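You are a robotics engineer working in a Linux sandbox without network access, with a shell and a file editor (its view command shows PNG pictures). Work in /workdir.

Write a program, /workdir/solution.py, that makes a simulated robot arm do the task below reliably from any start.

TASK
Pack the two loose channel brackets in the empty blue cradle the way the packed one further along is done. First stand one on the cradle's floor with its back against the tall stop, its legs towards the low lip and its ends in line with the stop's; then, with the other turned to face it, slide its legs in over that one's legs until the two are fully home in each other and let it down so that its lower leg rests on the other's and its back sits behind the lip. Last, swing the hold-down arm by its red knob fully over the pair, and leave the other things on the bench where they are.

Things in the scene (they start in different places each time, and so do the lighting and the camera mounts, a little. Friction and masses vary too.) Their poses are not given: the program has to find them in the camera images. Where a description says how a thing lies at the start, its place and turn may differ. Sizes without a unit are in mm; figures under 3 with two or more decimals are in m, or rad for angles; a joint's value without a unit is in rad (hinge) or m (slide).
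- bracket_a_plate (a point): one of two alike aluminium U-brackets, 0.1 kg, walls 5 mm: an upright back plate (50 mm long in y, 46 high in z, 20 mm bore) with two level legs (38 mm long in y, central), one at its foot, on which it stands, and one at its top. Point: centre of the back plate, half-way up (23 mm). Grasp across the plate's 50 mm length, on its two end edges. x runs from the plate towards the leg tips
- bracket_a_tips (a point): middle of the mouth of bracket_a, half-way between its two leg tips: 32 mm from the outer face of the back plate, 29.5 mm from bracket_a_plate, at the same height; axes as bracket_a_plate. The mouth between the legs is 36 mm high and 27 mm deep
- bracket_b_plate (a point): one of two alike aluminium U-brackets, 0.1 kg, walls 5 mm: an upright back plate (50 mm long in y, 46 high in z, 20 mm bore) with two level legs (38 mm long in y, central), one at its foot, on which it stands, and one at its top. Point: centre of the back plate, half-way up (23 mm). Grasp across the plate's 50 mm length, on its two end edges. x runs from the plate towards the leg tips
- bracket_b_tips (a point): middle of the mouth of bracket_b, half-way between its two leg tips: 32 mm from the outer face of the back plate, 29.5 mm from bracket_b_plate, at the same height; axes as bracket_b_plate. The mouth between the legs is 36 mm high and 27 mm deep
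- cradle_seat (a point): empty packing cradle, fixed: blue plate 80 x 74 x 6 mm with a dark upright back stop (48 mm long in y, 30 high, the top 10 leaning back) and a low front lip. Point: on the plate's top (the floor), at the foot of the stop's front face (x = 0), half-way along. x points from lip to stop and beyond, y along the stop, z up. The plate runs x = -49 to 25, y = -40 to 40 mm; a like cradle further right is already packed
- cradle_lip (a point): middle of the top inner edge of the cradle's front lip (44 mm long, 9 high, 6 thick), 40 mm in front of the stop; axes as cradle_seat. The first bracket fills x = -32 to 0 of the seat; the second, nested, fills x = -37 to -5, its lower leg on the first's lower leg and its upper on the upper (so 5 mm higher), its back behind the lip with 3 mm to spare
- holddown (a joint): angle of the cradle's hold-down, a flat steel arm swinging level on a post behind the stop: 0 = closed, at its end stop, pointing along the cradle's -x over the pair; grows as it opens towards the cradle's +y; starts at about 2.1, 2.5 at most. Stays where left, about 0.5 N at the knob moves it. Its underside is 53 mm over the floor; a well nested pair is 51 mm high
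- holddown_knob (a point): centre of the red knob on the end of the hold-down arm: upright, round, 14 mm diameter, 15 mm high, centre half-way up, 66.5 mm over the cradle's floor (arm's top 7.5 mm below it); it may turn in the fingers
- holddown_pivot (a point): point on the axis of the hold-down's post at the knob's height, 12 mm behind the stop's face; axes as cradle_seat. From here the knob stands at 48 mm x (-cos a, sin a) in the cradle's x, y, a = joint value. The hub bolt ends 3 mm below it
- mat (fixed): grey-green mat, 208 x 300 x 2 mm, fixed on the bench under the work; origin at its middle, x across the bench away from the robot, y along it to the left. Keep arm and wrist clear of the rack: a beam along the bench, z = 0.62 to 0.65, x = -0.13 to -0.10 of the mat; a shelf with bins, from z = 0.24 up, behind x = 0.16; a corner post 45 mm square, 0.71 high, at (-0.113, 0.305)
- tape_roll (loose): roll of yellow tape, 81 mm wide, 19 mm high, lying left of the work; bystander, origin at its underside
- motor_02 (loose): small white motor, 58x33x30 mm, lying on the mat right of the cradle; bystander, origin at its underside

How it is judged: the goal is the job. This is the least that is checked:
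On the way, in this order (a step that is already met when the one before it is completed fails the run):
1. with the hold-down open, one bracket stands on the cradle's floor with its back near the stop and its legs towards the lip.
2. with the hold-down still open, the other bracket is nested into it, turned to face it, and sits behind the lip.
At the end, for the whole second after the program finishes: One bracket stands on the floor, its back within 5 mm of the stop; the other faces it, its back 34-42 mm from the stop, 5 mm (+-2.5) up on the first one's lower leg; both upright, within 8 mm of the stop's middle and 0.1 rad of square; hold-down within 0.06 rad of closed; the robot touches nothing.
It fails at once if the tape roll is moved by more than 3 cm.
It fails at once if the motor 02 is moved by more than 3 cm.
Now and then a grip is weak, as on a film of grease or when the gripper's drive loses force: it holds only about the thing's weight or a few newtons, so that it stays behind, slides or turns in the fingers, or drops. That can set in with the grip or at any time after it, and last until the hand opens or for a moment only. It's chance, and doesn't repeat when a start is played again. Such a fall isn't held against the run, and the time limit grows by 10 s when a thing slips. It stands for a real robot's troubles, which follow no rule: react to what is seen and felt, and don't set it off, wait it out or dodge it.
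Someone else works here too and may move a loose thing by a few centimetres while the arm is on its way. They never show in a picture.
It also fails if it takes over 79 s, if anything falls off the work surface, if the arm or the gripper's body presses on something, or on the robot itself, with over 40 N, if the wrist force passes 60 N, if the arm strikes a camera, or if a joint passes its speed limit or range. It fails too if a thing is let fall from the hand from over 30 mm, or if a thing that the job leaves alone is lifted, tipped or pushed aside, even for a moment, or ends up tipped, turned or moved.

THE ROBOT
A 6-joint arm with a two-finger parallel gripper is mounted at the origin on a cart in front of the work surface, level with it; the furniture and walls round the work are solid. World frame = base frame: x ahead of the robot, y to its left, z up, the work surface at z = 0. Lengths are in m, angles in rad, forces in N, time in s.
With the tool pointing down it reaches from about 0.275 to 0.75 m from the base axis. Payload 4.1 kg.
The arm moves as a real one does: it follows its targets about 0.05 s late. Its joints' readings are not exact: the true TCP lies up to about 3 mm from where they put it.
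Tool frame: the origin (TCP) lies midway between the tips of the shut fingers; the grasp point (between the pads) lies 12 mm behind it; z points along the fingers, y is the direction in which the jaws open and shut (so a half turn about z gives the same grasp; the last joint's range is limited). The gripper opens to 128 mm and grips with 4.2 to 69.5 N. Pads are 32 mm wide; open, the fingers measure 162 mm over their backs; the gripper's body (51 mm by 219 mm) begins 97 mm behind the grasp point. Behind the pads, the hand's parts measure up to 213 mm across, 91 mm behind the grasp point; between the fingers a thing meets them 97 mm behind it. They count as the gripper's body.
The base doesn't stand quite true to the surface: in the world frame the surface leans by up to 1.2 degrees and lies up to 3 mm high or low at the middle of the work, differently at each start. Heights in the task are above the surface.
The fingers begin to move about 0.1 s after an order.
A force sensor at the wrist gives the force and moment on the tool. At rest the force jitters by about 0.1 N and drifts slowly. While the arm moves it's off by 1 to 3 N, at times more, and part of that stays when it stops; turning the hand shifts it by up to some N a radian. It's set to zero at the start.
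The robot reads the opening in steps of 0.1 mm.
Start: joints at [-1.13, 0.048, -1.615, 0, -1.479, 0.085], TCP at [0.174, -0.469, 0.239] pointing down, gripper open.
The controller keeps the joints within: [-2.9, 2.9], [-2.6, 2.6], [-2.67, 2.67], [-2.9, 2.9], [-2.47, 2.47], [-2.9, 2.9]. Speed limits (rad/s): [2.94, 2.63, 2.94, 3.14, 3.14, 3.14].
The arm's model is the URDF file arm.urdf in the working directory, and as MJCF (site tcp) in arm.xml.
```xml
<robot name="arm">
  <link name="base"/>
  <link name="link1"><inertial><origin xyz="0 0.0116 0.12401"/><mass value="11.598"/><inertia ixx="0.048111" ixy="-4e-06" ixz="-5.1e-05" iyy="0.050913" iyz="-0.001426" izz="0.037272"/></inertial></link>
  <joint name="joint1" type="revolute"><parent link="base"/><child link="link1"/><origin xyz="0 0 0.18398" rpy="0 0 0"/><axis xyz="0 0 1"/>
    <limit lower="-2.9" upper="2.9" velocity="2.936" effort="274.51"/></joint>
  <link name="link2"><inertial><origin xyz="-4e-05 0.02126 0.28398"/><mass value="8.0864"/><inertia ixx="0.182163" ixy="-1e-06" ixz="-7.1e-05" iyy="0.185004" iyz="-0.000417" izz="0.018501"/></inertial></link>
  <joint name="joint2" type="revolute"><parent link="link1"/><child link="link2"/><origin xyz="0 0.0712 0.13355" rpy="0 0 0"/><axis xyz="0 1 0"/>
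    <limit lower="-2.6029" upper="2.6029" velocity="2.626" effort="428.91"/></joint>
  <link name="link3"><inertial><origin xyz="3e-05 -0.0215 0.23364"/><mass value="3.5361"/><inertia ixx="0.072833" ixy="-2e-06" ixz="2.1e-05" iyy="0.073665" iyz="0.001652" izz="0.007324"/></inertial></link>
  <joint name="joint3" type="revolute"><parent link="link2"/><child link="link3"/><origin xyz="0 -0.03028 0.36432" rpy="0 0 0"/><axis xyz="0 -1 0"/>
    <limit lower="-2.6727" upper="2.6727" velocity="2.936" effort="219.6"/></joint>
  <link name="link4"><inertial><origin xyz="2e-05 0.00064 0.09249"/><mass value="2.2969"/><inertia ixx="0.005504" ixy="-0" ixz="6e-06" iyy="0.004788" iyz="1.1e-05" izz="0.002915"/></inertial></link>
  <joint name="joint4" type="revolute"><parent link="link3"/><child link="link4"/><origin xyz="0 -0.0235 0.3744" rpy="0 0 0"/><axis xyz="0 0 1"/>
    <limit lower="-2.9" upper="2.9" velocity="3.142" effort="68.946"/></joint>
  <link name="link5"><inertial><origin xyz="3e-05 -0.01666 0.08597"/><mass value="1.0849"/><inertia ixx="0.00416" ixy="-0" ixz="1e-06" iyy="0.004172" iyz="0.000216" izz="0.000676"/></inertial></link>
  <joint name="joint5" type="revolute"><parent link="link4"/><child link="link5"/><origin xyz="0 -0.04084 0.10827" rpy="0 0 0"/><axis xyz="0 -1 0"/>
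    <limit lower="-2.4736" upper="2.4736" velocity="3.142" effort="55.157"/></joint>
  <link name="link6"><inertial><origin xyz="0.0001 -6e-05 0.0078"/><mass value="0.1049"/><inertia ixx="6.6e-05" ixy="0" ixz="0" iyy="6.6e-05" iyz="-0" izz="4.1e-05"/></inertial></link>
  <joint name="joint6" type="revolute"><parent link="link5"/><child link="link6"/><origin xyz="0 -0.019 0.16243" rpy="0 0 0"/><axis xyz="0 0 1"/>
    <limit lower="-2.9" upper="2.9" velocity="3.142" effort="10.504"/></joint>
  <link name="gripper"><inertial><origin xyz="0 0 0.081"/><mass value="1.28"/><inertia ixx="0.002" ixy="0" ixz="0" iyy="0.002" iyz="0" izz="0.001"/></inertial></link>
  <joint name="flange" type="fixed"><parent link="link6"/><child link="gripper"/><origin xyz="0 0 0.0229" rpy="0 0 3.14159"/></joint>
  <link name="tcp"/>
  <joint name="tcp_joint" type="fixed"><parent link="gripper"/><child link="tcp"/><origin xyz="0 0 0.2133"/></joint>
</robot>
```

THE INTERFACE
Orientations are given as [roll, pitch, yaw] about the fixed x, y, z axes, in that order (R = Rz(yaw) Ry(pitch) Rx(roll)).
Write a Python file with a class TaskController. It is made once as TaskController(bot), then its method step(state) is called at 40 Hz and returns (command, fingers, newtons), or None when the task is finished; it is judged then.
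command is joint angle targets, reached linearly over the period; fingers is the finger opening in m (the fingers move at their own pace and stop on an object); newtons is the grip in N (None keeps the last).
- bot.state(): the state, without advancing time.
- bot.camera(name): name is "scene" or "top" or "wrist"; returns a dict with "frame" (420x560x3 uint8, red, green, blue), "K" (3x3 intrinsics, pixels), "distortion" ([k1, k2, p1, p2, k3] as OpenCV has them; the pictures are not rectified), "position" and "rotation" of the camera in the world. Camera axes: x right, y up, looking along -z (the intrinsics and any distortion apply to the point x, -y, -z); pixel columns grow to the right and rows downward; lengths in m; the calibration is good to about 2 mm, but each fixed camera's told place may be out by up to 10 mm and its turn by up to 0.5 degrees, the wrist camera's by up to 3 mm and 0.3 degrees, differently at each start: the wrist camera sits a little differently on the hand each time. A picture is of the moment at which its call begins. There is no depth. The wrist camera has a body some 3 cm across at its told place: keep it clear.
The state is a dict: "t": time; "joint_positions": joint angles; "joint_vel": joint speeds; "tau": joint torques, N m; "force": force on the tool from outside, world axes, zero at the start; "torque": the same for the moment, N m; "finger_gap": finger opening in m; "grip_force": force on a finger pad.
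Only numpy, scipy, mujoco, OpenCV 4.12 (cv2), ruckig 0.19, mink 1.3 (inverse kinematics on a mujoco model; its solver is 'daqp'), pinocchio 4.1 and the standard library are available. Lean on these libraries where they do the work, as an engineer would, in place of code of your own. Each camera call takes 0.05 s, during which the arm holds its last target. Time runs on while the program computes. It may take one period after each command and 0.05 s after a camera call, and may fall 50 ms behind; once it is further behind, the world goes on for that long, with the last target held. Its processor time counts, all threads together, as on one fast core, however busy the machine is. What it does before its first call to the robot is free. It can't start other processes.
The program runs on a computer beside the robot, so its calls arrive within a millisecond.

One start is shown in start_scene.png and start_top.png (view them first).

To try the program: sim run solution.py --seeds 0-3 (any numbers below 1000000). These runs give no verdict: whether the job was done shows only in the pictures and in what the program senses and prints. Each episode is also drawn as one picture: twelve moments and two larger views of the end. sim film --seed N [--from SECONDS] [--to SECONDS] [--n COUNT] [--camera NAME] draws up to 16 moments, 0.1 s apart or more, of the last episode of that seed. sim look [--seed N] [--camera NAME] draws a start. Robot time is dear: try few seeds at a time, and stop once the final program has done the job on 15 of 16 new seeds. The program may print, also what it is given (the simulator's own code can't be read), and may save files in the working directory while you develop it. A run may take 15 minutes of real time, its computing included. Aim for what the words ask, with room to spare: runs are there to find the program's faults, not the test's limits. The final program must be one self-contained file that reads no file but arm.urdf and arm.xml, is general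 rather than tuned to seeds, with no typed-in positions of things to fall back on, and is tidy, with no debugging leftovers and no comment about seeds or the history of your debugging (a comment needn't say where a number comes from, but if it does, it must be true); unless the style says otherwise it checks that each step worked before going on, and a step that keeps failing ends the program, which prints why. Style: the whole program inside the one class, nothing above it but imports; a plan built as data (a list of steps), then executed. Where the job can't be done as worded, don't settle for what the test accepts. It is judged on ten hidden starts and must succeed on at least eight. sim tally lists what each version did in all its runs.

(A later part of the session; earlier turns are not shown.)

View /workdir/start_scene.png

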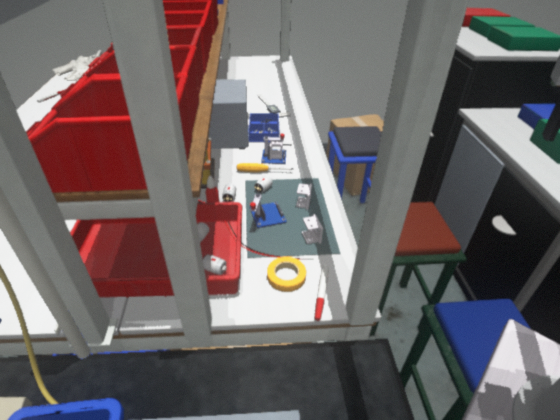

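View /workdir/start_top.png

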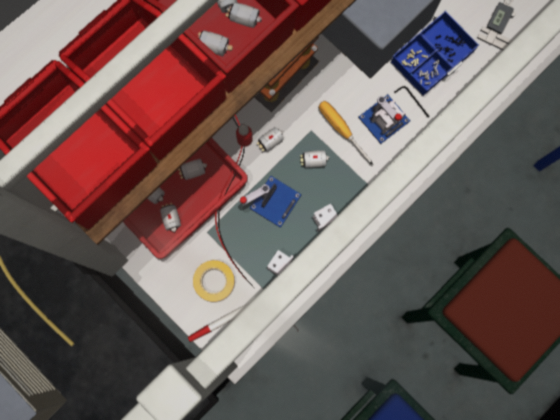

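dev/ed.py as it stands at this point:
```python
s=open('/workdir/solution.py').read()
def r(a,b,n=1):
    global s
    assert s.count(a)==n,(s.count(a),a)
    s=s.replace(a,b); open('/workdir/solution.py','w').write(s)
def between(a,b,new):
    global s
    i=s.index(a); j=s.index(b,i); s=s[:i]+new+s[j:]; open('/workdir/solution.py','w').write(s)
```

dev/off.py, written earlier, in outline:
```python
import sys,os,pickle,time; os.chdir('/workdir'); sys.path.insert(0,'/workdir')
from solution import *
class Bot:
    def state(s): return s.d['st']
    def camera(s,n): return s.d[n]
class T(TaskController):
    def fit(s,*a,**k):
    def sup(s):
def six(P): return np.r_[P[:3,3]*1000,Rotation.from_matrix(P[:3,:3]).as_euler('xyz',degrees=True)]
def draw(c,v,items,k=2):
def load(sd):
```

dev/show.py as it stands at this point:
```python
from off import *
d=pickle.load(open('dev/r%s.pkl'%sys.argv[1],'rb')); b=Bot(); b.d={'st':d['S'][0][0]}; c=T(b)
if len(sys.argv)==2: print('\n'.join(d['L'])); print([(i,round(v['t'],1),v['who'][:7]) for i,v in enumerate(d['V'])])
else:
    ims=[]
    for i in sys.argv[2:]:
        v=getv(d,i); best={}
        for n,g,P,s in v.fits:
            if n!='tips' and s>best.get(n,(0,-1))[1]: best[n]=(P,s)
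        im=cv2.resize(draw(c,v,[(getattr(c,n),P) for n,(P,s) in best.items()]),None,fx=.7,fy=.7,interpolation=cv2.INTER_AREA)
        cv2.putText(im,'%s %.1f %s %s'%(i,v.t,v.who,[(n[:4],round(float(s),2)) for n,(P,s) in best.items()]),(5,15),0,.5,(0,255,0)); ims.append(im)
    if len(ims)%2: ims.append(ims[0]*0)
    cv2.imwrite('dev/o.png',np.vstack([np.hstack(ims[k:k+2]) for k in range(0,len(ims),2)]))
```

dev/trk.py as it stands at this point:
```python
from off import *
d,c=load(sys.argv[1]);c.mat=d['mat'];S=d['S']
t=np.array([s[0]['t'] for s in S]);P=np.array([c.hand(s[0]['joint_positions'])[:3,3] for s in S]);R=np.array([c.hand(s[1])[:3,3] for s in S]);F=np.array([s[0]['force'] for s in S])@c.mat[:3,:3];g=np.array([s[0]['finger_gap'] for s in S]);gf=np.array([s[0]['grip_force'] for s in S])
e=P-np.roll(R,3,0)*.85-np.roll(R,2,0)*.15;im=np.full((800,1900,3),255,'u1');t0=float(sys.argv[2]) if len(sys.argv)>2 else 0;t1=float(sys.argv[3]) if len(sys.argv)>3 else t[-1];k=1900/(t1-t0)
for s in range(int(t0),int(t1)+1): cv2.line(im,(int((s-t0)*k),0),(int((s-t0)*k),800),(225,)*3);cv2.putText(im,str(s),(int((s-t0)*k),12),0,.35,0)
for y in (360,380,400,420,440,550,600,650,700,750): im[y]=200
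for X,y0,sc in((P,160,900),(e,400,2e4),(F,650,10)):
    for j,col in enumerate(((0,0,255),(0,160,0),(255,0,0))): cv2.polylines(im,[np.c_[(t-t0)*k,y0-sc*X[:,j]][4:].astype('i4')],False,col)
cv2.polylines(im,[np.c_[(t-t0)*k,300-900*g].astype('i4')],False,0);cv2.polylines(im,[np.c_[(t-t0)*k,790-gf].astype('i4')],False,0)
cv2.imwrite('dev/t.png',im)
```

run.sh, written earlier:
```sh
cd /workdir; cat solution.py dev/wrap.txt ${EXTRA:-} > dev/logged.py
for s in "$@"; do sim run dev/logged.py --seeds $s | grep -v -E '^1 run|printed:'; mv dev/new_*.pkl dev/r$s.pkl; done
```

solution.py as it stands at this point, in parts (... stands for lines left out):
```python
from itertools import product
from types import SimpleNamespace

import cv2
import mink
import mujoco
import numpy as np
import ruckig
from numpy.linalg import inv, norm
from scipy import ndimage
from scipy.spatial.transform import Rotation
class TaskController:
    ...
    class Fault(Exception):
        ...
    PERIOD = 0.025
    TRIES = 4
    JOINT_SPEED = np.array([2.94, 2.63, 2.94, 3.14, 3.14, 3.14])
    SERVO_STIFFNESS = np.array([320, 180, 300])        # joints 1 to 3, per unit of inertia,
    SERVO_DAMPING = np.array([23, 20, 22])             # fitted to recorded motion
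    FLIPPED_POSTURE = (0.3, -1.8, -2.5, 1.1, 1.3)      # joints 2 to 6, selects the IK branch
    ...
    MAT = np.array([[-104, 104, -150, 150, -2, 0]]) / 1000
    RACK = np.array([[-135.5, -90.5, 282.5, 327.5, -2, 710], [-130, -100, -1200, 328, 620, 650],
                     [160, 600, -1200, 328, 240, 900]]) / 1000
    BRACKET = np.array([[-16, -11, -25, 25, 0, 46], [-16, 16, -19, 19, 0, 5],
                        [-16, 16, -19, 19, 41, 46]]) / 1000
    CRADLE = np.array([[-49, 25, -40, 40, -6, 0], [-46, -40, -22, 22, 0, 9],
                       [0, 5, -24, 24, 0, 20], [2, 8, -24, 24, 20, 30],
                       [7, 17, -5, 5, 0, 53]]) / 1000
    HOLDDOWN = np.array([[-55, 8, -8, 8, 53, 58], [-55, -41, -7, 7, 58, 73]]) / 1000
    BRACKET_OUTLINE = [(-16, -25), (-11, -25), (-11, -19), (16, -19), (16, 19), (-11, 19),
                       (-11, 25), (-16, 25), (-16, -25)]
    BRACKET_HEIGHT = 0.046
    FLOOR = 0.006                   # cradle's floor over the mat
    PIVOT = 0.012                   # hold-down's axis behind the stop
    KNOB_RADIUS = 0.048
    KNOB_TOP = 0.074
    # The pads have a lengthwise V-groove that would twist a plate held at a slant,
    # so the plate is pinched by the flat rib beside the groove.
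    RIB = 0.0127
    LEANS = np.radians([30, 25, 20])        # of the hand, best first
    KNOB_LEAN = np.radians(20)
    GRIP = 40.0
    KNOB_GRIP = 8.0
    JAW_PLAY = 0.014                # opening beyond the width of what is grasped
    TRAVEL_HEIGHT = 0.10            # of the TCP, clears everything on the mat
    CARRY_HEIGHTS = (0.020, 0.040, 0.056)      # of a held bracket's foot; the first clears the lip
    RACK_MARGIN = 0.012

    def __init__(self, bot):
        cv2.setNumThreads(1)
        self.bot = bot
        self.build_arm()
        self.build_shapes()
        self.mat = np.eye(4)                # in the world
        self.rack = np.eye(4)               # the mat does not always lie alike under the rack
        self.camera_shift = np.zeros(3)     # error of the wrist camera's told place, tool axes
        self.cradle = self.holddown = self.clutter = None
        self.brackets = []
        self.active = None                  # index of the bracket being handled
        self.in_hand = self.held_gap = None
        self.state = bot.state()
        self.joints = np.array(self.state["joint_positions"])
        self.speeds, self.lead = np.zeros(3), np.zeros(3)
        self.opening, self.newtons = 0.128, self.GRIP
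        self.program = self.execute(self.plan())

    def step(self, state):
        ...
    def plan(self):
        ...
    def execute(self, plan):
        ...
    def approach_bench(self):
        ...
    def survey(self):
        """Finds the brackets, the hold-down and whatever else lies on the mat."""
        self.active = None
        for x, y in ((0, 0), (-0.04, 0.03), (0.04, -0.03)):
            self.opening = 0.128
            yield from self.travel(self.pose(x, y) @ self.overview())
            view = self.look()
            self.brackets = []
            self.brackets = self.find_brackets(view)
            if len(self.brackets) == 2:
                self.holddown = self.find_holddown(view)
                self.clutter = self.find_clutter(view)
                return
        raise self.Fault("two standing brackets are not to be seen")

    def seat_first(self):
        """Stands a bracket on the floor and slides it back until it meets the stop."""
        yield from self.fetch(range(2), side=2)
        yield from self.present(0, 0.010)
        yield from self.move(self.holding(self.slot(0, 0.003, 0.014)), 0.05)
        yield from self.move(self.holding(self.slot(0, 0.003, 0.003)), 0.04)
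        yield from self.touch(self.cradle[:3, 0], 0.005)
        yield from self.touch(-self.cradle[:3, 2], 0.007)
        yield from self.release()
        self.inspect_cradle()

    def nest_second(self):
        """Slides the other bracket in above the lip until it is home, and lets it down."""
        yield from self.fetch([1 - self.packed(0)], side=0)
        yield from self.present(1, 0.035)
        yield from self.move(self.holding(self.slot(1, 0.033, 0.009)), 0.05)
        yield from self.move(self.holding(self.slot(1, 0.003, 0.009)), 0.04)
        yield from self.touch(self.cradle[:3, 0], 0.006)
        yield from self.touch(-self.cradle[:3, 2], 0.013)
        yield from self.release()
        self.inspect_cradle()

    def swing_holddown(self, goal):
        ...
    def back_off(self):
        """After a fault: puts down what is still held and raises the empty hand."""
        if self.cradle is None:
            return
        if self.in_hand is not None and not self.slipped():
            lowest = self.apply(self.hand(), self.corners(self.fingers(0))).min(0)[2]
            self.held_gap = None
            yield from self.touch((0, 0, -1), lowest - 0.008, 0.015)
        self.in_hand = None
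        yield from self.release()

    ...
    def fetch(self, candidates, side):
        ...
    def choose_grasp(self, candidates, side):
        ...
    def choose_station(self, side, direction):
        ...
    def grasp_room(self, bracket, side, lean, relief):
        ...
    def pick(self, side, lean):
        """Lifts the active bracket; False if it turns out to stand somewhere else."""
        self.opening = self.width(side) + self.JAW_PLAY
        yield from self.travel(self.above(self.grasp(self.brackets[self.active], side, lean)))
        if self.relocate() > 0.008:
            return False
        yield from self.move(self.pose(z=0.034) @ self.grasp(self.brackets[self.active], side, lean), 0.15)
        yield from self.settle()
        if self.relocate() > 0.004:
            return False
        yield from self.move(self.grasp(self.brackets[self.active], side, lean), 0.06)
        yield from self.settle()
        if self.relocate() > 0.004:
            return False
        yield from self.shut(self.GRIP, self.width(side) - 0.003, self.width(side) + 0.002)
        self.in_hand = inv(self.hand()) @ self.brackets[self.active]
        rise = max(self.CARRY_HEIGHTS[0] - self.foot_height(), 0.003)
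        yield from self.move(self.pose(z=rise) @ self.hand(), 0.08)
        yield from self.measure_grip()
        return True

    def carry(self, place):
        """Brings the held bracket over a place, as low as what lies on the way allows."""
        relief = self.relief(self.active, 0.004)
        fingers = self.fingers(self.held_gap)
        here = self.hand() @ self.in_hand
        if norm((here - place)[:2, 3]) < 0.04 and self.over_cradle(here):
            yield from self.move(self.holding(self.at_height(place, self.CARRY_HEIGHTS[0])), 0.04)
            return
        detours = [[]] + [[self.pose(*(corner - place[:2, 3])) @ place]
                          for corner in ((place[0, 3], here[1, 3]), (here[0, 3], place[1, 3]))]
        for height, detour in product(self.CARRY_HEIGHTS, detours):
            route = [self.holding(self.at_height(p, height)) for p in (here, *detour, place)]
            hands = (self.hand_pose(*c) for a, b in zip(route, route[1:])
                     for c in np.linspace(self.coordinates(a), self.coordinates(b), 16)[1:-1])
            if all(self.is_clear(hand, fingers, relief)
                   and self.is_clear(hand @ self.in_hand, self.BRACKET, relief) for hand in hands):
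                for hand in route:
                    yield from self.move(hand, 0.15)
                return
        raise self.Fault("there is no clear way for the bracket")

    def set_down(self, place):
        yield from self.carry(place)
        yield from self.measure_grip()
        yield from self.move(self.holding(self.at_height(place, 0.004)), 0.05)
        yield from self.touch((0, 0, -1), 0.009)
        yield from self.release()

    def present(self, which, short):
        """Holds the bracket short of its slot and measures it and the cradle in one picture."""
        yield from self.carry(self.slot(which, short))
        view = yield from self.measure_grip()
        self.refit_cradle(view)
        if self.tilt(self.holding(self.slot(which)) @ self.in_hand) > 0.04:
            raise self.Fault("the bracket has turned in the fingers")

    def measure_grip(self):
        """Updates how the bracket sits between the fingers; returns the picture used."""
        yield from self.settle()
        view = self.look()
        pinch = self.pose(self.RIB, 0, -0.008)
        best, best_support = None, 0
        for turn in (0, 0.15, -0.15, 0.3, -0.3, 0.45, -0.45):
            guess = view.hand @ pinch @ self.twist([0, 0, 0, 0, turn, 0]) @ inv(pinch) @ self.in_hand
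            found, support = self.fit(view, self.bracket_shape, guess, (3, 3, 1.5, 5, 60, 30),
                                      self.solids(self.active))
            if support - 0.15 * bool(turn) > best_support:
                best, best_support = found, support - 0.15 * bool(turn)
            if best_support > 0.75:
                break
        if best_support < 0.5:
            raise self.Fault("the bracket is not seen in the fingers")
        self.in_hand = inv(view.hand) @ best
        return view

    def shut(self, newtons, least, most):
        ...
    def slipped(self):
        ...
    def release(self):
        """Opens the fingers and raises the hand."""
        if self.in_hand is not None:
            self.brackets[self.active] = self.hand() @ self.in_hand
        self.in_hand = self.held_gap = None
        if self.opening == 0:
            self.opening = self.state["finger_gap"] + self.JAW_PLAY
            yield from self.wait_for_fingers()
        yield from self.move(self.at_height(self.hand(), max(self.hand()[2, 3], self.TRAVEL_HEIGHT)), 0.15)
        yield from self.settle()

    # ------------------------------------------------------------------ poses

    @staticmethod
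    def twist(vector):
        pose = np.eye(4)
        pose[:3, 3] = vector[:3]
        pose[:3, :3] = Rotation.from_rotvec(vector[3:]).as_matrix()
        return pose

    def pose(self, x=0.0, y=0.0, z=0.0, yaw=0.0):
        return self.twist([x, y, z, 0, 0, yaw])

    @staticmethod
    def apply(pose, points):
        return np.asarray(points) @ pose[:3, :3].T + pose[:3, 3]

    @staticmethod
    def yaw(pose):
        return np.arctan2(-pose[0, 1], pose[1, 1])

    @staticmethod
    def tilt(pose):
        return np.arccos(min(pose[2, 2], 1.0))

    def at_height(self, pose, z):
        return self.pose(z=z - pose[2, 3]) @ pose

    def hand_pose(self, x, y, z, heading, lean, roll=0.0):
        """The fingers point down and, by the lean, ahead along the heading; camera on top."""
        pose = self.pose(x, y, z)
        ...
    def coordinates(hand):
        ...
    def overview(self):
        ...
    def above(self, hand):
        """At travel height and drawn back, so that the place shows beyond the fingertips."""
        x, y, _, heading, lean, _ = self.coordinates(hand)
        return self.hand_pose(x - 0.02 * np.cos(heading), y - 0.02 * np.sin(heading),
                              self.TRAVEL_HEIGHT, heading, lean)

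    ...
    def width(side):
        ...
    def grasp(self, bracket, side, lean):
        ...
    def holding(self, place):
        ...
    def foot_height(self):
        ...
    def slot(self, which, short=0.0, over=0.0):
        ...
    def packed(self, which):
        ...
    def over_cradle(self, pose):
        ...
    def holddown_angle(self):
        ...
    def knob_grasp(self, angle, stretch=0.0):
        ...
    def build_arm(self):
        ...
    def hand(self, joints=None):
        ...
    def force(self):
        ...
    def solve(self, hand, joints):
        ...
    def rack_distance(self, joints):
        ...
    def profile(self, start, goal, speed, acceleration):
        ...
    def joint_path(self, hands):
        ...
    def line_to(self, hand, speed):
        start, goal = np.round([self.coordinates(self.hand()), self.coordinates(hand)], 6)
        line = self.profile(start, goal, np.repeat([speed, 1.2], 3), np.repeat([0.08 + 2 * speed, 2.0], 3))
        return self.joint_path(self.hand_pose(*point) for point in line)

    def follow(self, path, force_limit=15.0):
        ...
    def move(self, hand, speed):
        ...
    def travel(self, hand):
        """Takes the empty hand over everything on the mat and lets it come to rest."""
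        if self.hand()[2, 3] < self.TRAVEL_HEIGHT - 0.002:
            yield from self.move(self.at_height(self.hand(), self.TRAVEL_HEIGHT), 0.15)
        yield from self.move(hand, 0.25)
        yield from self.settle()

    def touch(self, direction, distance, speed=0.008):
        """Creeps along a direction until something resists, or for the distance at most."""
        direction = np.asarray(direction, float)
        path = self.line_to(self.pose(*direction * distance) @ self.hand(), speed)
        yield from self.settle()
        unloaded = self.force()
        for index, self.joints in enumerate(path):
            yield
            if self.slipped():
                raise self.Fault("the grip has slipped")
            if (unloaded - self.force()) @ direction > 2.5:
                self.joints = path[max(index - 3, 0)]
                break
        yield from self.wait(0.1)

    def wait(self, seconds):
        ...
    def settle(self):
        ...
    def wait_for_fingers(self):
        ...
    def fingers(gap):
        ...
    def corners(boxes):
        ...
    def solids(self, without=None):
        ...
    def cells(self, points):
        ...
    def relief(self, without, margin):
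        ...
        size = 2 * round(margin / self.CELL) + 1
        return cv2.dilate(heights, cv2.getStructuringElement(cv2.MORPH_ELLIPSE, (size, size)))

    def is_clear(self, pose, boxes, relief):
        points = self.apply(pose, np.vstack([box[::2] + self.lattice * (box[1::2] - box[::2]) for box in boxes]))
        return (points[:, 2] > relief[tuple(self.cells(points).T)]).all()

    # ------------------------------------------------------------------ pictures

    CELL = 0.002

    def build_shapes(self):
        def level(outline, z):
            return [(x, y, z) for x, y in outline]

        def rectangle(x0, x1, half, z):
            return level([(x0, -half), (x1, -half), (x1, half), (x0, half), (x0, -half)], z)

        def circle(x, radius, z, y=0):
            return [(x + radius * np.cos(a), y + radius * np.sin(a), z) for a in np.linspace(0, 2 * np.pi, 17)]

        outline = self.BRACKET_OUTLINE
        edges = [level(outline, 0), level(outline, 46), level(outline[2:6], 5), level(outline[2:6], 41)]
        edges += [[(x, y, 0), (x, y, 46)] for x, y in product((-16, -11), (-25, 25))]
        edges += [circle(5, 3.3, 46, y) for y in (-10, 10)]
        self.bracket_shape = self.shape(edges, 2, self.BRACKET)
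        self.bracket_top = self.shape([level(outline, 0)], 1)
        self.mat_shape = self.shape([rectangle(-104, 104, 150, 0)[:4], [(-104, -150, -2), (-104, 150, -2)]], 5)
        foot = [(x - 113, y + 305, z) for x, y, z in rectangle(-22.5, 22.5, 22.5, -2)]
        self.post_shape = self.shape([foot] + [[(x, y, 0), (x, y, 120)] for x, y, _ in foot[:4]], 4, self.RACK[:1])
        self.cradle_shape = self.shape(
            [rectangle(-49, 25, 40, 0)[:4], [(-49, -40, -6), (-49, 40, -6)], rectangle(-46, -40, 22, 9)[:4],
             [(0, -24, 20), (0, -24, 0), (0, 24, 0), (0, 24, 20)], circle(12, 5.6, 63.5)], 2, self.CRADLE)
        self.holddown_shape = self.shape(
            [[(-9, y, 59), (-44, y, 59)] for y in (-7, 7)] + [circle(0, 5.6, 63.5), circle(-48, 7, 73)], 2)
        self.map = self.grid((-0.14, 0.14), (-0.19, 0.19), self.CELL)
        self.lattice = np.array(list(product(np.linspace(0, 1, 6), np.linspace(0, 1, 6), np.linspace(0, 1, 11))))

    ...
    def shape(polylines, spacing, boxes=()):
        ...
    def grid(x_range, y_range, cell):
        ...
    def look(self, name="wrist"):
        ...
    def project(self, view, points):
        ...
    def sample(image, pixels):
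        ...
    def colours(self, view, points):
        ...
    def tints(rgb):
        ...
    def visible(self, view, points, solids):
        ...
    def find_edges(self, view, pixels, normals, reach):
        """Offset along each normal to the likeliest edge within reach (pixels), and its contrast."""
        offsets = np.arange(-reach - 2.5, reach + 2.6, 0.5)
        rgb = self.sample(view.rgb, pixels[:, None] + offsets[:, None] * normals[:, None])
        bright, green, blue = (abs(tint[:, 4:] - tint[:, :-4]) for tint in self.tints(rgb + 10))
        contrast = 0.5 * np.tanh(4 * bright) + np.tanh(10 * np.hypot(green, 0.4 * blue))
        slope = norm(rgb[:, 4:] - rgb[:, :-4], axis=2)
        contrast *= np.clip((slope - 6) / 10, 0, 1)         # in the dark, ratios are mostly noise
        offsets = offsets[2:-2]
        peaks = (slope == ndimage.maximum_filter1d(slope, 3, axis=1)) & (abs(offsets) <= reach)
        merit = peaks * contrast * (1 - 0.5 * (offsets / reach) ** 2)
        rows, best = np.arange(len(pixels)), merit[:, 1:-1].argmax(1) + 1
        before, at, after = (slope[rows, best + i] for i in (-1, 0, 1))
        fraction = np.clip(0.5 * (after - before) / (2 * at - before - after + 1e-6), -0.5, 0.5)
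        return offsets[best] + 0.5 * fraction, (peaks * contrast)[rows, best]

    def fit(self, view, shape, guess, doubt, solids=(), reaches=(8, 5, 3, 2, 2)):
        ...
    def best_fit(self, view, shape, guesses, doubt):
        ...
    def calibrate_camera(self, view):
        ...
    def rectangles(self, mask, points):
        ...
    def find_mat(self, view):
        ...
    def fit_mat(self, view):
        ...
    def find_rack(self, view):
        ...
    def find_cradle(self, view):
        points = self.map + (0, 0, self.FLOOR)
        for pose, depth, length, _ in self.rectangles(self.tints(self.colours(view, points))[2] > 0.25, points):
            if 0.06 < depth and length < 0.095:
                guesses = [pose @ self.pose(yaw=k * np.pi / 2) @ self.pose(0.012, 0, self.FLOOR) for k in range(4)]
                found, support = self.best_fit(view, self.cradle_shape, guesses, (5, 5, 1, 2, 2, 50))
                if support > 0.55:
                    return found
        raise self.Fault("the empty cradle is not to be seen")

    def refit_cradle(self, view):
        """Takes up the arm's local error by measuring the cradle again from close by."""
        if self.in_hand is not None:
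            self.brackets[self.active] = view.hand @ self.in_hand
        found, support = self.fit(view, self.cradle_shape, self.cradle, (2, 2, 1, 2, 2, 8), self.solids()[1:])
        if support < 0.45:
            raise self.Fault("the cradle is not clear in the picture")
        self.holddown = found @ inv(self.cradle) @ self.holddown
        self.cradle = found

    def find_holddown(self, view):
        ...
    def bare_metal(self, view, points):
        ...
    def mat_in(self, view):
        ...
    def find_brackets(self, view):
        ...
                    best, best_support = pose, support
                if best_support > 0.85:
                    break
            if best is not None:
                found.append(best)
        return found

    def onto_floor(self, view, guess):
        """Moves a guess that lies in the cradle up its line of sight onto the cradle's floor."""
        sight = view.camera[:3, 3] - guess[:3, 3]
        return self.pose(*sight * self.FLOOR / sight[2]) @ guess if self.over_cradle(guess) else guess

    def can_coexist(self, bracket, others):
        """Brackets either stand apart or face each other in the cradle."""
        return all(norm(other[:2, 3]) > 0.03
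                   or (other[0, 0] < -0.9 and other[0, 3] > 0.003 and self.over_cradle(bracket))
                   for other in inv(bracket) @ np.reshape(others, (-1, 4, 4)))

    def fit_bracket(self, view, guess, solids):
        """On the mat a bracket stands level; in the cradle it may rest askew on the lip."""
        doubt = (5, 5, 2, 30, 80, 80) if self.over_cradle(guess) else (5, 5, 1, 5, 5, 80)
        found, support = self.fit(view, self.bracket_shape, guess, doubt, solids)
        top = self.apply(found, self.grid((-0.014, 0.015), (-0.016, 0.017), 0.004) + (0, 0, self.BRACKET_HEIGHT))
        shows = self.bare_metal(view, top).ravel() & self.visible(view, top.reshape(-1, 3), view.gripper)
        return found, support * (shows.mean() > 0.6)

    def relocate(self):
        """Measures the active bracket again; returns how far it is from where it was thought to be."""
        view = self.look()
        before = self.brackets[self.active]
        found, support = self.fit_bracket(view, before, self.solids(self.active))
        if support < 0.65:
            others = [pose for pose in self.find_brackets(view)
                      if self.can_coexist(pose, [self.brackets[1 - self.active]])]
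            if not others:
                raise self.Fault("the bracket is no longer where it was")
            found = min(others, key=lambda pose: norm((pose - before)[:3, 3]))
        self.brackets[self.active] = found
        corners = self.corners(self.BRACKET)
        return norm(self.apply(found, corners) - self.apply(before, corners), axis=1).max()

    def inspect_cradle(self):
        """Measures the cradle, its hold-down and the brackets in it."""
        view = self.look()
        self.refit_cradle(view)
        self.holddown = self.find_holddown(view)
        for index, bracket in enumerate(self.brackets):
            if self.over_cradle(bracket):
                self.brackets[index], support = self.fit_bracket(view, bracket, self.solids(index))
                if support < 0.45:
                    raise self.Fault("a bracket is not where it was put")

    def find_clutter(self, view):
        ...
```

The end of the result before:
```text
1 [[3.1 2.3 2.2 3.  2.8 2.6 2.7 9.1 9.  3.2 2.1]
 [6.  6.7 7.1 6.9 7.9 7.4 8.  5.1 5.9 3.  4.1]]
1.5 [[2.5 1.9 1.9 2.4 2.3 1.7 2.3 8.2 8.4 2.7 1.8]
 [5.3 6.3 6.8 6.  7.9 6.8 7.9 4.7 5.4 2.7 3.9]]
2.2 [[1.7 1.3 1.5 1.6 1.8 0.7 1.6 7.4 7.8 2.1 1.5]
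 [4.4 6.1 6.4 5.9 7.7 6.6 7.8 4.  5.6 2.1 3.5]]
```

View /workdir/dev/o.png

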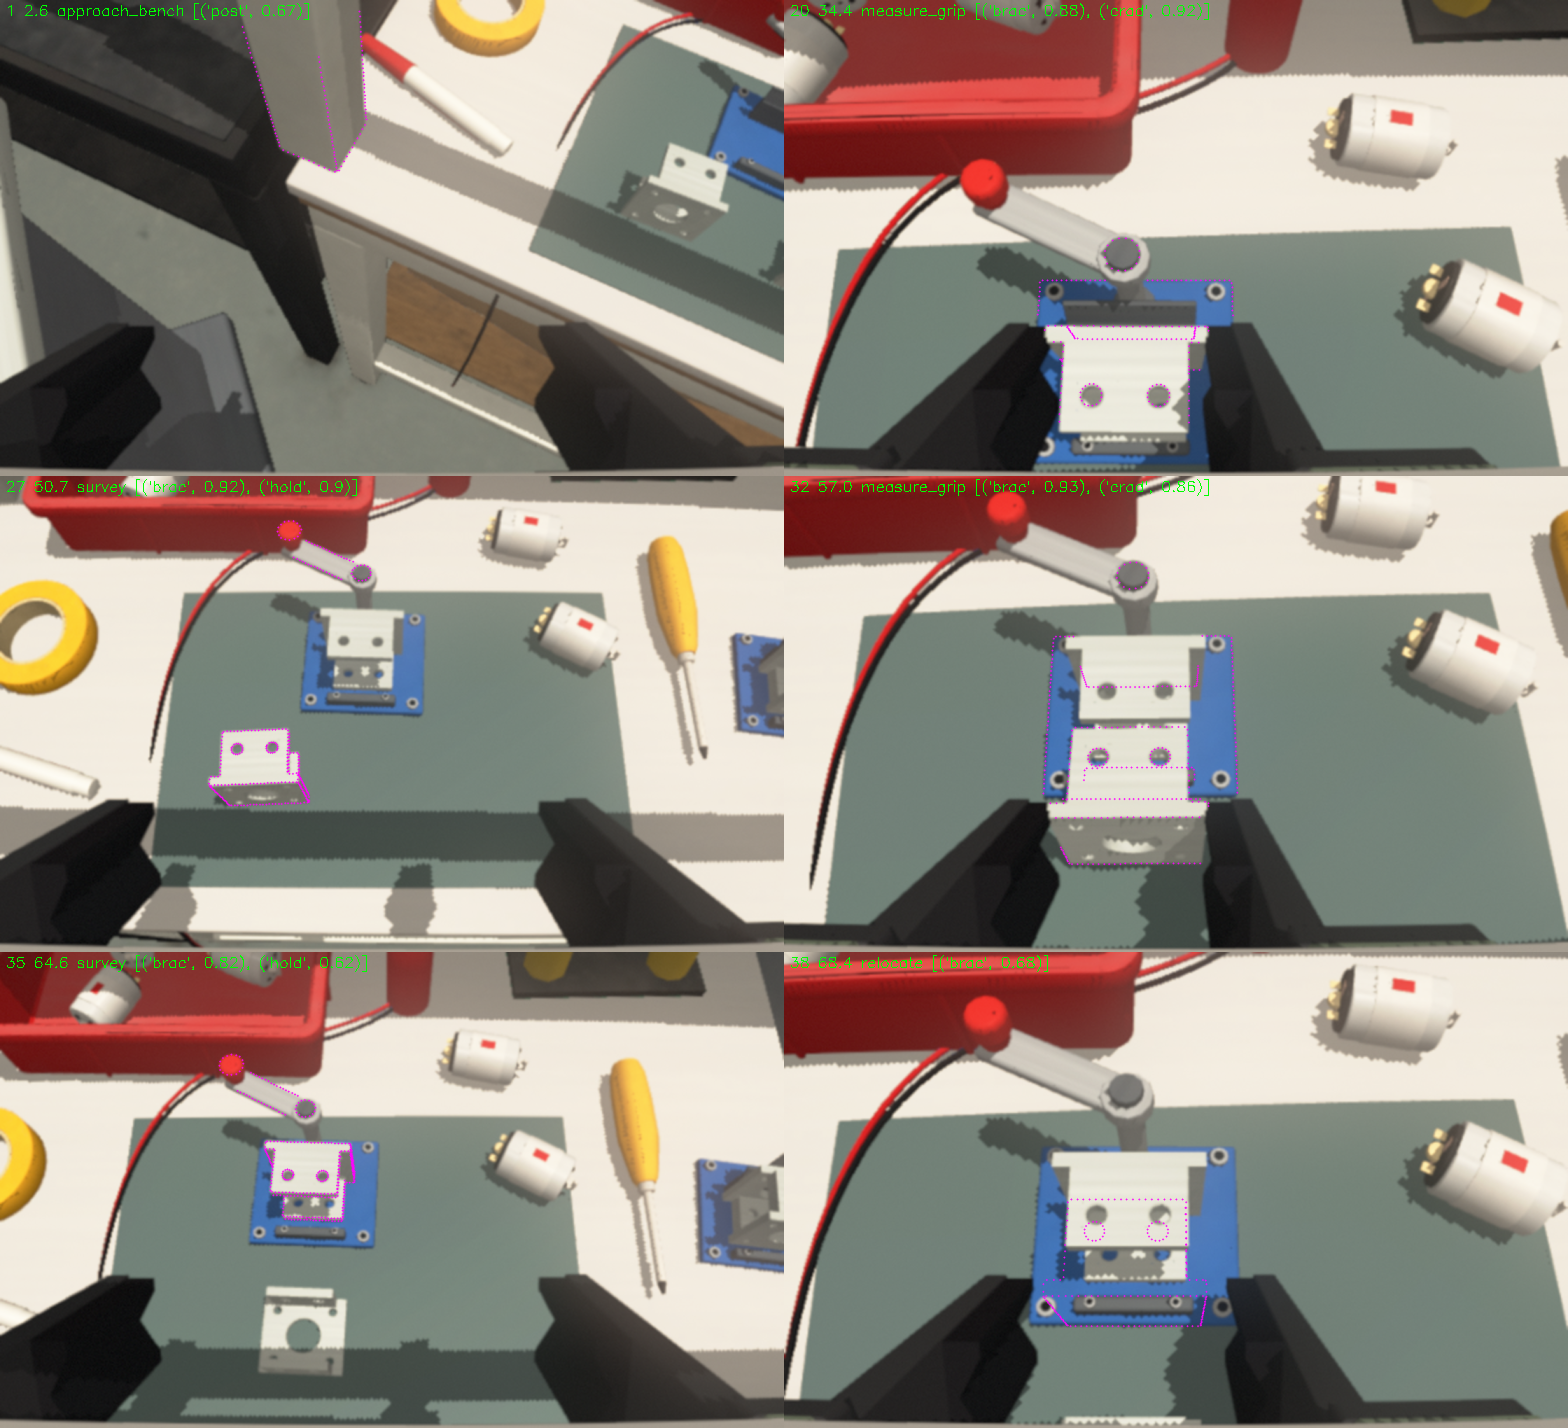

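```bash
cd /workdir/dev; python - <<'E'
from ed import *
# sub-pixel edges in linear light
r('''        slope = norm(rgb[:, 4:] - rgb[:, :-4], axis=2)
        contrast *= np.clip((slope - 6) / 10, 0, 1)         # in the dark, ratios are mostly noise
''','''        contrast *= np.clip((norm(rgb[:, 4:] - rgb[:, :-4], axis=2) - 6) / 10, 0, 1)    # drops mere noise
        slope = norm(rgb[:, 4:] ** 2 - rgb[:, :-4] ** 2, axis=2)                        # undoes the gamma
''')
between('    def onto_floor','    def can_coexist','''    def onto_floor(self, view, guess):
        """Moves a guess that lies in the cradle up its line of sight onto the cradle's floor."""
        sight = view.camera[:3, 3] - guess[:3, 3]
        return self.pose(*sight * self.FLOOR / sight[2]) @ guess if self.over_cradle(guess) else guess

''')
between('        doubt = (5, 5, 2, 30','    def relocate','''        if self.over_cradle(guess):
            doubt = (5, 5, 0.7, 30, 80, 80)
        else:
            guess, doubt = self.pose(*guess[:2, 3], 0, self.yaw(guess)), (5, 5, 0.2, 5, 5, 80)
        found, support = self.fit(view, self.bracket_shape, guess, doubt, solids)
        top = self.apply(found, self.bracket_face)
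        seen = self.visible(view, top, [*view.gripper, *solids])
        in_view = self.visible(view, top, view.gripper).mean() > 0.6
        grey = seen.any() and self.bare_metal(view, top[None])[0, seen].mean() > 0.85
        return found, support * (in_view and grey)

''')
r('''        self.mat_shape = self''','''        self.bracket_face = np.array([*product((-14.5, -12.5), range(-22, 23, 4), [46]),
                                      *product((-8, -3, 12), range(-16, 17, 4), [46])]) / 1000
        self.mat_shape = self''')
r("(5, 5, 1, 2, 2, 50)","(5, 5, 0.2, 2, 2, 50)")
r("(2, 2, 1, 2, 2, 8)","(2, 2, 0.2, 2, 2, 8)")
r("(3, 3, 1.5, 5, 60, 30)","(3, 3, 1, 5, 60, 30)")
r("(0.020, 0.040, 0.056)","(0.023, 0.040, 0.056)")
r("    CARRY_HEIGHTS =","    HOVER = 0.040                   # over a grasp, lifts the fingers clear of a bracket\n    CARRY_HEIGHTS =")
between('        yield from self.present(0','        yield from self.release()','''        yield from self.present(0, 0.005)
        yield from self.move(self.holding(self.slot(0, 0.004, 0.005)), 0.04)
        yield from self.touch(self.cradle[:3, 0], 0.007)
        yield from self.touch(-self.cradle[:3, 2], 0.009)
''')
between('        yield from self.present(1','        yield from self.release()','''        yield from self.present(1, 0.048)
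        yield from self.move(self.holding(self.slot(1, 0.004, 0.010)), 0.06)
        self.refuge = self.holding(self.slot(1, 0.001, 0.010))
        yield from self.touch(self.cradle[:3, 0], 0.007)
        yield from self.touch(-self.cradle[:3, 2], 0.014)
''')
r("        self.in_hand = self.held_gap = None\n        self.state","        self.in_hand = self.held_gap = None\n        self.refuge = None                  # last pose of the hand with a safe place under the bracket\n        self.state")
between('        if self.in_hand is not None and not self.slipped():','    # ---','''        if self.in_hand is not None:
            with suppress(self.Fault):
                yield from self.move(self.at_height(self.refuge, self.hand()[2, 3]), 0.06)
            with suppress(self.Fault):
                lowest = self.apply(self.hand(), self.corners(self.fingers(0)))[:, 2].min()
                yield from self.touch((0, 0, -1), lowest - 0.012)
        self.in_hand = None
        yield from self.release()

''')
r("from itertools","from contextlib import suppress\nfrom itertools")
between('        yield from self.travel(self.above(self.grasp(self.br','        yield from self.shut(self.GRIP','''        yield from self.travel(self.above(self.grasp(self.brackets[self.active], side, lean)))
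        if self.relocate() > 0.005:
            return False
        yield from self.move(self.grasp(self.brackets[self.active], side, lean), 0.08)
        yield from self.settle()
        if self.relocate() > 0.004:
            yield from self.release()
            return False
''')
r('''        rise = max(''','''        self.refuge = self.hand()
        rise = max(''')
r('''                    yield from self.move(hand, 0.15)
                return''','''                    yield from self.move(hand, 0.15)
                self.refuge = self.hand()
                return''')
r("for hand in route:","for hand in route[int(height == self.CARRY_HEIGHTS[0]):]:")
r("place, 0.004)), 0.05)\n        yield from self.touch((0, 0, -1), 0.009)","place, 0.004)), 0.06)\n        yield from self.touch((0, 0, -1), 0.008)")
r('''            raise self.Fault("the bracket has turned in the fingers")
''','''            raise self.Fault("the bracket has turned in the fingers")
        ready = self.holding(self.at_height(self.slot(which, short), self.CARRY_HEIGHTS[0]))
        if self.distance(ready @ self.in_hand, self.hand() @ self.in_hand) > 0.003:
            yield from self.move(ready, 0.04)
''')
r('''        corners = self.corners(self.BRACKET)
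        return norm(self.apply(found, corners) - self.apply(before, corners), axis=1).max()
''','''        return self.distance(found, before)
''')
r('''    def at_height(''','''    def distance(self, bracket, other):
        """How far apart two poses of a bracket are at its furthest corner."""
        corners = self.corners(self.BRACKET)
        return norm(self.apply(bracket, corners) - self.apply(other, corners), axis=1).max()

    def at_height(''')
between('        """At travel height and drawn back','    @staticmethod','''        """Over a grasp and drawn back a little, so that the place shows between the fingers."""
        x, y, z, heading, lean, _ = self.coordinates(hand)
        return self.hand_pose(x - 0.008 * np.cos(heading), y - 0.008 * np.sin(heading),
                              z + self.HOVER, heading, lean)

''')
r('''        yield from self.move(self.at_height(self.hand(), max(self.hand()[2, 3], self.TRAVEL_HEIGHT)), 0.15)
        yield from self.settle()
''','''        if self.hand()[2, 3] < self.TRAVEL_HEIGHT:
            yield from self.move(self.above(self.hand()), 0.2)
''')
r("        self.inspect_cradle()","        yield from self.inspect_cradle()",3)
r('''brackets in it."""
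''','''brackets in it."""
        yield from self.settle()
''')
between('        """Takes the empty hand over','        yield from self.move(hand, 0.25)','''        """Takes the empty hand to a pose, over whatever is in the way, and lets it come to rest."""
        fingers = self.fingers(max(self.opening, self.state["finger_gap"]))
        if not self.route_is_clear([self.hand(), hand], [(np.eye(4), fingers)], self.relief(None, 0.006)):
            for pose in (self.hand(), hand):
                yield from self.move(self.at_height(pose, max(pose[2, 3], self.TRAVEL_HEIGHT)), 0.25)
''')
between('            hands = (self.hand_pose(*c)','                for hand in route[','''            if self.route_is_clear(route, load, relief):
''')
r("        fingers = self.fingers(self.held_gap)\n","        load = [(np.eye(4), self.fingers(self.held_gap)), (self.in_hand, self.BRACKET)]\n")
r('''    # ------------------------------------------------------------------ pictures

    CELL = 0.002

''','''    def route_is_clear(self, route, load, relief):
        """Whether solids fixed to the hand, as (pose, boxes), can go straight from pose to pose."""
        return all(self.is_clear(self.hand_pose(*point) @ pose, boxes, relief)
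                   for start, goal in zip(route, route[1:])
                   for point in np.linspace(self.coordinates(start), self.coordinates(goal), 16)[1:-1]
                   for pose, boxes in load)

    # ------------------------------------------------------------------ pictures

''')
r("    RACK_MARGIN = 0.012\n","    RACK_MARGIN = 0.012\n    CELL = 0.002                    # of the maps of the mat\n")
r("self.cradle = self.holddown = self.clutter = None","self.cradle = self.holddown = None\n        self.clutter = np.zeros(self.map.shape[:2])")
r("distance, speed=0.008):","distance):")
r("@ self.hand(), speed)\n        yield from self.settle()","@ self.hand(), 0.009)\n        yield from self.settle()")
r("np.repeat([speed, 1.2], 3), np.repeat([0.08 + 2 * speed, 2.0], 3))","np.repeat([speed, 0.6 + 4 * speed], 3),\n                            np.repeat([0.08 + 2 * speed, 1 + 10 * speed], 3))")
# survey: open the fingers only once the hand is up
r('''            self.opening = 0.128
            yield from self.travel(self.pose(x, y) @ self.overview())
''','''            yield from self.travel(self.pose(x, y) @ self.overview())
            if self.opening < self.WIDE_OPEN:
                self.opening = self.WIDE_OPEN
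                yield from self.wait_for_fingers()
''')
r("self.newtons = 0.128, self.GRIP","self.newtons = self.WIDE_OPEN, self.GRIP")
r("    JAW_PLAY =","    WIDE_OPEN = 0.128\n    JAW_PLAY =")
r('''        self.speeds, self.lead''','''        self.speeds, self.lead''')
E
sed -i 's/        super().inspect_cradle();/        yield from super().inspect_cradle();/' wrap.txt
cat > zt.txt <<'E'
    def execute(s,plan):
        yield from s.approach_bench(); yield from s.survey()
        print('shift',s.camera_shift*1000)
        s.active=0; s.opening=.064; g=s.grasp(s.brackets[0],0,s.LEANS[0]); yield from s.travel(s.above(g)); yield from s.move(g,.08); yield from s.settle()
        v=s.look(); P=s.brackets[0]
        for _ in range(2): P,_=s.fit(v,s.bracket_shape,P,(5,5,20,1,1,80))
        print('free z',P[2,3]*1000)
        for _ in s.touch((0,0,-1),.022):
            yield
        print('finger corner z at contact',s.apply(s.hand(s.state['joint_positions']),s.corners(s.fingers(.064)))[:,2].min()*1000,s.force())
        yield from s.release()
E
cd ..; EXTRA=dev/zt.txt bash dev/run.sh 1 2 5
```

```text
seed 1: ran (12.33 s, 0.53 s of it while the program computed)
  peaks (forces smoothed over 0.04 s; joint_speed as a share of its limit): {'wrist_N': 4.27, 'joint_speed': 0.6}
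    shift [-1.554357   -1.30027561 -0.78668174]
    free z 1.234910811801098
    finger corner z at contact 0.27439200490707827 [-0.63968989  1.59745636  3.01499863]
seed 1 drawn, picture: /workdir/pics/film_19_1.png
seed 2: ran (12.16 s, 0.48 s of it while the program computed)
  peaks (forces smoothed over 0.04 s; joint_speed as a share of its limit): {'wrist_N': 5.28, 'joint_speed': 0.6}
    shift [-2.04834254  1.4088789   0.22495936]
    free z 0.7241518113076615
    finger corner z at contact 0.09347038208883107 [-1.284535    1.79331023  2.27395887]
seed 2 drawn, picture: /workdir/pics/film_20_2.png
seed 5: ran (12.32 s, 0.64 s of it while the program computed)
  peaks (forces smoothed over 0.04 s; joint_speed as a share of its limit): {'wrist_N': 3.56, 'joint_speed': 0.6}
    shift [2.10120925 1.49014869 0.80152234]
    free z 1.2174806456295126
    finger corner z at contact 0.03378965795057705 [-1.9352941   0.34276467  1.5915309 ]
seed 5 drawn, picture: /workdir/pics/film_21_5.png
```

```bash
cd /workdir; cat > dev/sum.py <<'E'
from off import *
for sd in sys.argv[1:]:
    d,c=load(sd);S=d['S'];ev=[];since=0
    for s,q,o in S:
        since=since+1 if o==0 else 0
        if since>16 and s['grip_force']<(34 if s['finger_gap']>.02 else 6): ev.append((s['t'],s['grip_force'],s['finger_gap']))
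    g=[]
    for e in ev:
        if g and e[0]-g[-1][1]<.5: g[-1][1]=e[0];g[-1][2]=min(g[-1][2],e[1])
        else: g.append([e[0],e[0],e[1]])
    print('==',sd,'weak',np.round(g,1).tolist())
    for l in d['L']:
        w=l.split()
        if w[1] in('grip','reloc'):
            x=np.abs(eval(l[l.index('['):l.index(']')+1]))
            if x.max()>2 or float(w[-1])<.72: print('  ',l)
        if w[1]=='inspect': print('  ',l)
E
bash dev/run.sh 1 2; python dev/show.py 1; python dev/sum.py 1 2; python dev/trk.py 1
```

```text
seed 1: ran (62.54 s, 1.37 s of it while the program computed)
  peaks (forces smoothed over 0.04 s; joint_speed as a share of its limit): {'wrist_N': 23.65, 'joint_speed': 0.6}
    4.2 s, go to the bench: done
    5.2 s, find the brackets: done
    34.1 s, seat the first bracket: done
    44.0 s, nest the second bracket: done
    49.7 s, close the hold-down: the hold-down is blocked
    53.2 s, find the brackets: done
    60.9 s, close the hold-down: done
seed 1 drawn, picture: /workdir/pics/film_22_1.png
seed 2: ran (63.53 s, 2.68 s of it while the program computed)
  peaks (forces smoothed over 0.04 s; joint_speed as a share of its limit): {'wrist_N': 8.19, 'joint_speed': 0.6}
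    4.2 s, go to the bench: done
    5.0 s, find the brackets: done
    25.9 s, seat the first bracket: done
    29.4 s, nest the second bracket: the grip has slipped
    33.1 s, find the brackets: done
    37.6 s, nest the second bracket: the way is out of the arm's reach
    43.9 s, find the brackets: done
    48.5 s, nest the second bracket: the way is out of the arm's reach
    53.3 s, find the brackets: done
    57.7 s, nest the second bracket: the way is out of the arm's reach
    giving up: could not nest the second bracket in 4 tries
seed 2 drawn, picture: /workdir/pics/film_23_2.png
5.21 survey [[-39.8, -32.9, 0.0, -0.0, 0.0, -3.2], [-35.9, 78.8, 0.0, 0.0, 0.0, 2.5]] 2.01 post [0.375 0.031 0.   ] [26.8, 6.1, -2.5, -0.4, -0.7, -0.4]
6.75 reloc [0.1, 0.2, 0.0, 0.0, 0.0, -0.1] 0.97
7.95 reloc [-0.0, 0.0, 0.0, 0.0, 0.0, -0.0] 0.96
8.40 shut 0.04917 40.0 [-0.7  1.2  6.7]
9.38 grip [-0.2, 0.0, 0.3, 0.0, 0.1, 0.3] 0.94
10.88 grip [-0.0, -0.1, 0.2, 0.0, -0.0, 0.0] 0.94
12.50 touch [ 0  0 -1] went 2.6 peak 11.7 [ 0.  -0.   1.1]
16.05 reloc [0.6, 0.7, -1.4, 0.0, 0.0, -0.0] 0.84
17.27 reloc [0.0, 0.1, 0.0, 0.0, 0.0, 0.3] 0.85
17.73 shut 0.031736999999999994 40.0 [-0.1  1.2  3.6]
18.70 grip [-0.2, 0.1, 0.1, 0.0, 0.4, 0.1] 0.75
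20.85 grip [-0.2, -0.1, 0.1, 0.0, 0.4, 0.2] 0.83
22.48 touch [ 0  0 -1] went 2.8 peak 10.2 [ 0.2 -0.2  0.2]
26.02 reloc [-0.4, 0.2, -1.2, -0.0, 0.0, -0.4] 0.68
27.25 reloc [-0.1, -0.1, 0.0, 0.0, -0.0, -0.1] 0.81
27.70 shut 0.04917 40.0 [-0.3  1.1  2.6]
28.68 grip [-0.0, -0.0, 0.4, -0.0, 0.1, -0.2] 0.76
30.15 grip [-0.0, 0.0, 0.2, -0.0, 0.2, -0.1] 0.83
31.90 touch [ 1. -0.  0.] went 4.4 peak 3.8 [-2.1  0.5 -0.2]
32.70 touch [ 0.  0. -1.] went 3.5 peak 11.3 [-0.5  0.3  1. ]
34.12 inspect [[-16.1, 0.4, 1.5, -0.0, 0.0, -179.9]] hd 2.013 [('c', 0.84), ('b', 0.84)]
35.35 reloc [-0.3, -0.2, 0.0, -0.0, 0.0, 0.1] 0.98
36.55 reloc [0.0, 0.0, 0.0, 0.0, 0.0, -0.0] 0.93
37.00 shut 0.04917 40.0 [-1.1  1.   6.5]
37.98 grip [-0.3, 0.1, 0.5, 0.0, 0.1, 0.2] 0.97
39.12 grip [-0.0, 0.0, 0.2, 0.0, 0.0, 0.0] 0.92
41.30 touch [ 1. -0.  0.] went 4.2 peak 3.4 [-1.6 -0.1  0.3]
42.60 touch [ 0. -0. -1.] went 7.9 peak 10.6 [-0.4  0.2  0.3]
44.02 inspect [[-16.3, 0.4, 1.6, -0.1, -0.3, 179.8], [-21.6, -0.1, 7.1, 0.0, 0.0, 0.1]] hd 2.016 [('c', 0.81), ('b', 0.96), ('b', 0.77)]
47.45 shut 0.013559 8.0 [0.6 2.2 1.4]
53.17 survey [[37.2, 19.6, 11.0, 0.1, -0.4, -2.1], [42.2, 19.5, 5.9, -0.1, 0.2, 178.4]] 0.69 post [0.375 0.031 0.   ] [26.8, 6.1, -2.5, -0.4, -0.7, -0.4]
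57.43 shut 0.013559 8.0 [-1.   2.7  3.4]
60.93 inspect [[-20.4, -0.3, 5.2, 0.1, -1.1, -0.4], [-15.8, -0.7, 0.1, 0.3, -0.2, -179.7]] hd -0.016 [('c', 0.89), ('b', 0.72), ('b', 0.97)]
[(0, 0.0, 'approac'), (1, 2.7, 'approac'), (2, 4.2, 'approac'), (3, 4.2, 'approac'), (4, 4.2, 'approac'), (5, 5.2, 'survey'), (6, 6.8, 'relocat'), (7, 8.0, 'relocat'), (8, 9.4, 'measure'), (9, 10.9, 'measure'), (10, 16.1, 'relocat'), (11, 17.3, 'relocat'), (12, 18.7, 'measure'), (13, 20.9, 'measure'), (14, 26.0, 'relocat'), (15, 27.2, 'relocat'), (16, 28.7, 'measure'), (17, 30.1, 'measure'), (18, 34.1, 'inspect'), (19, 35.4, 'relocat'), (20, 36.5, 'relocat'), (21, 38.0, 'measure'), (22, 39.1, 'measure'), (23, 44.0, 'inspect'), (24, 45.1, 'swing_h'), (25, 53.2, 'survey'), (26, 55.1, 'swing_h'), (27, 60.9, 'inspect')]
== 1 weak []
   26.02 reloc [-0.4, 0.2, -1.2, -0.0, 0.0, -0.4] 0.68
   34.12 inspect [[-16.1, 0.4, 1.5, -0.0, 0.0, -179.9]] hd 2.013 [('c', 0.84), ('b', 0.84)]
   44.02 inspect [[-16.3, 0.4, 1.6, -0.1, -0.3, 179.8], [-21.6, -0.1, 7.1, 0.0, 0.0, 0.1]] hd 2.016 [('c', 0.81), ('b', 0.96), ('b', 0.77)]
   60.93 inspect [[-20.4, -0.3, 5.2, 0.1, -1.1, -0.4], [-15.8, -0.7, 0.1, 0.3, -0.2, -179.7]] hd -0.016 [('c', 0.89), ('b', 0.72), ('b', 0.97)]
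== 2 weak [[28.8, 29.4, 0.0], [47.5, 48.0, 3.3]]
   25.86 inspect [[-16.0, -0.2, 1.4, -0.0, 0.3, -179.9]] hd 2.092 [('c', 0.96), ('b', 0.88)]
```

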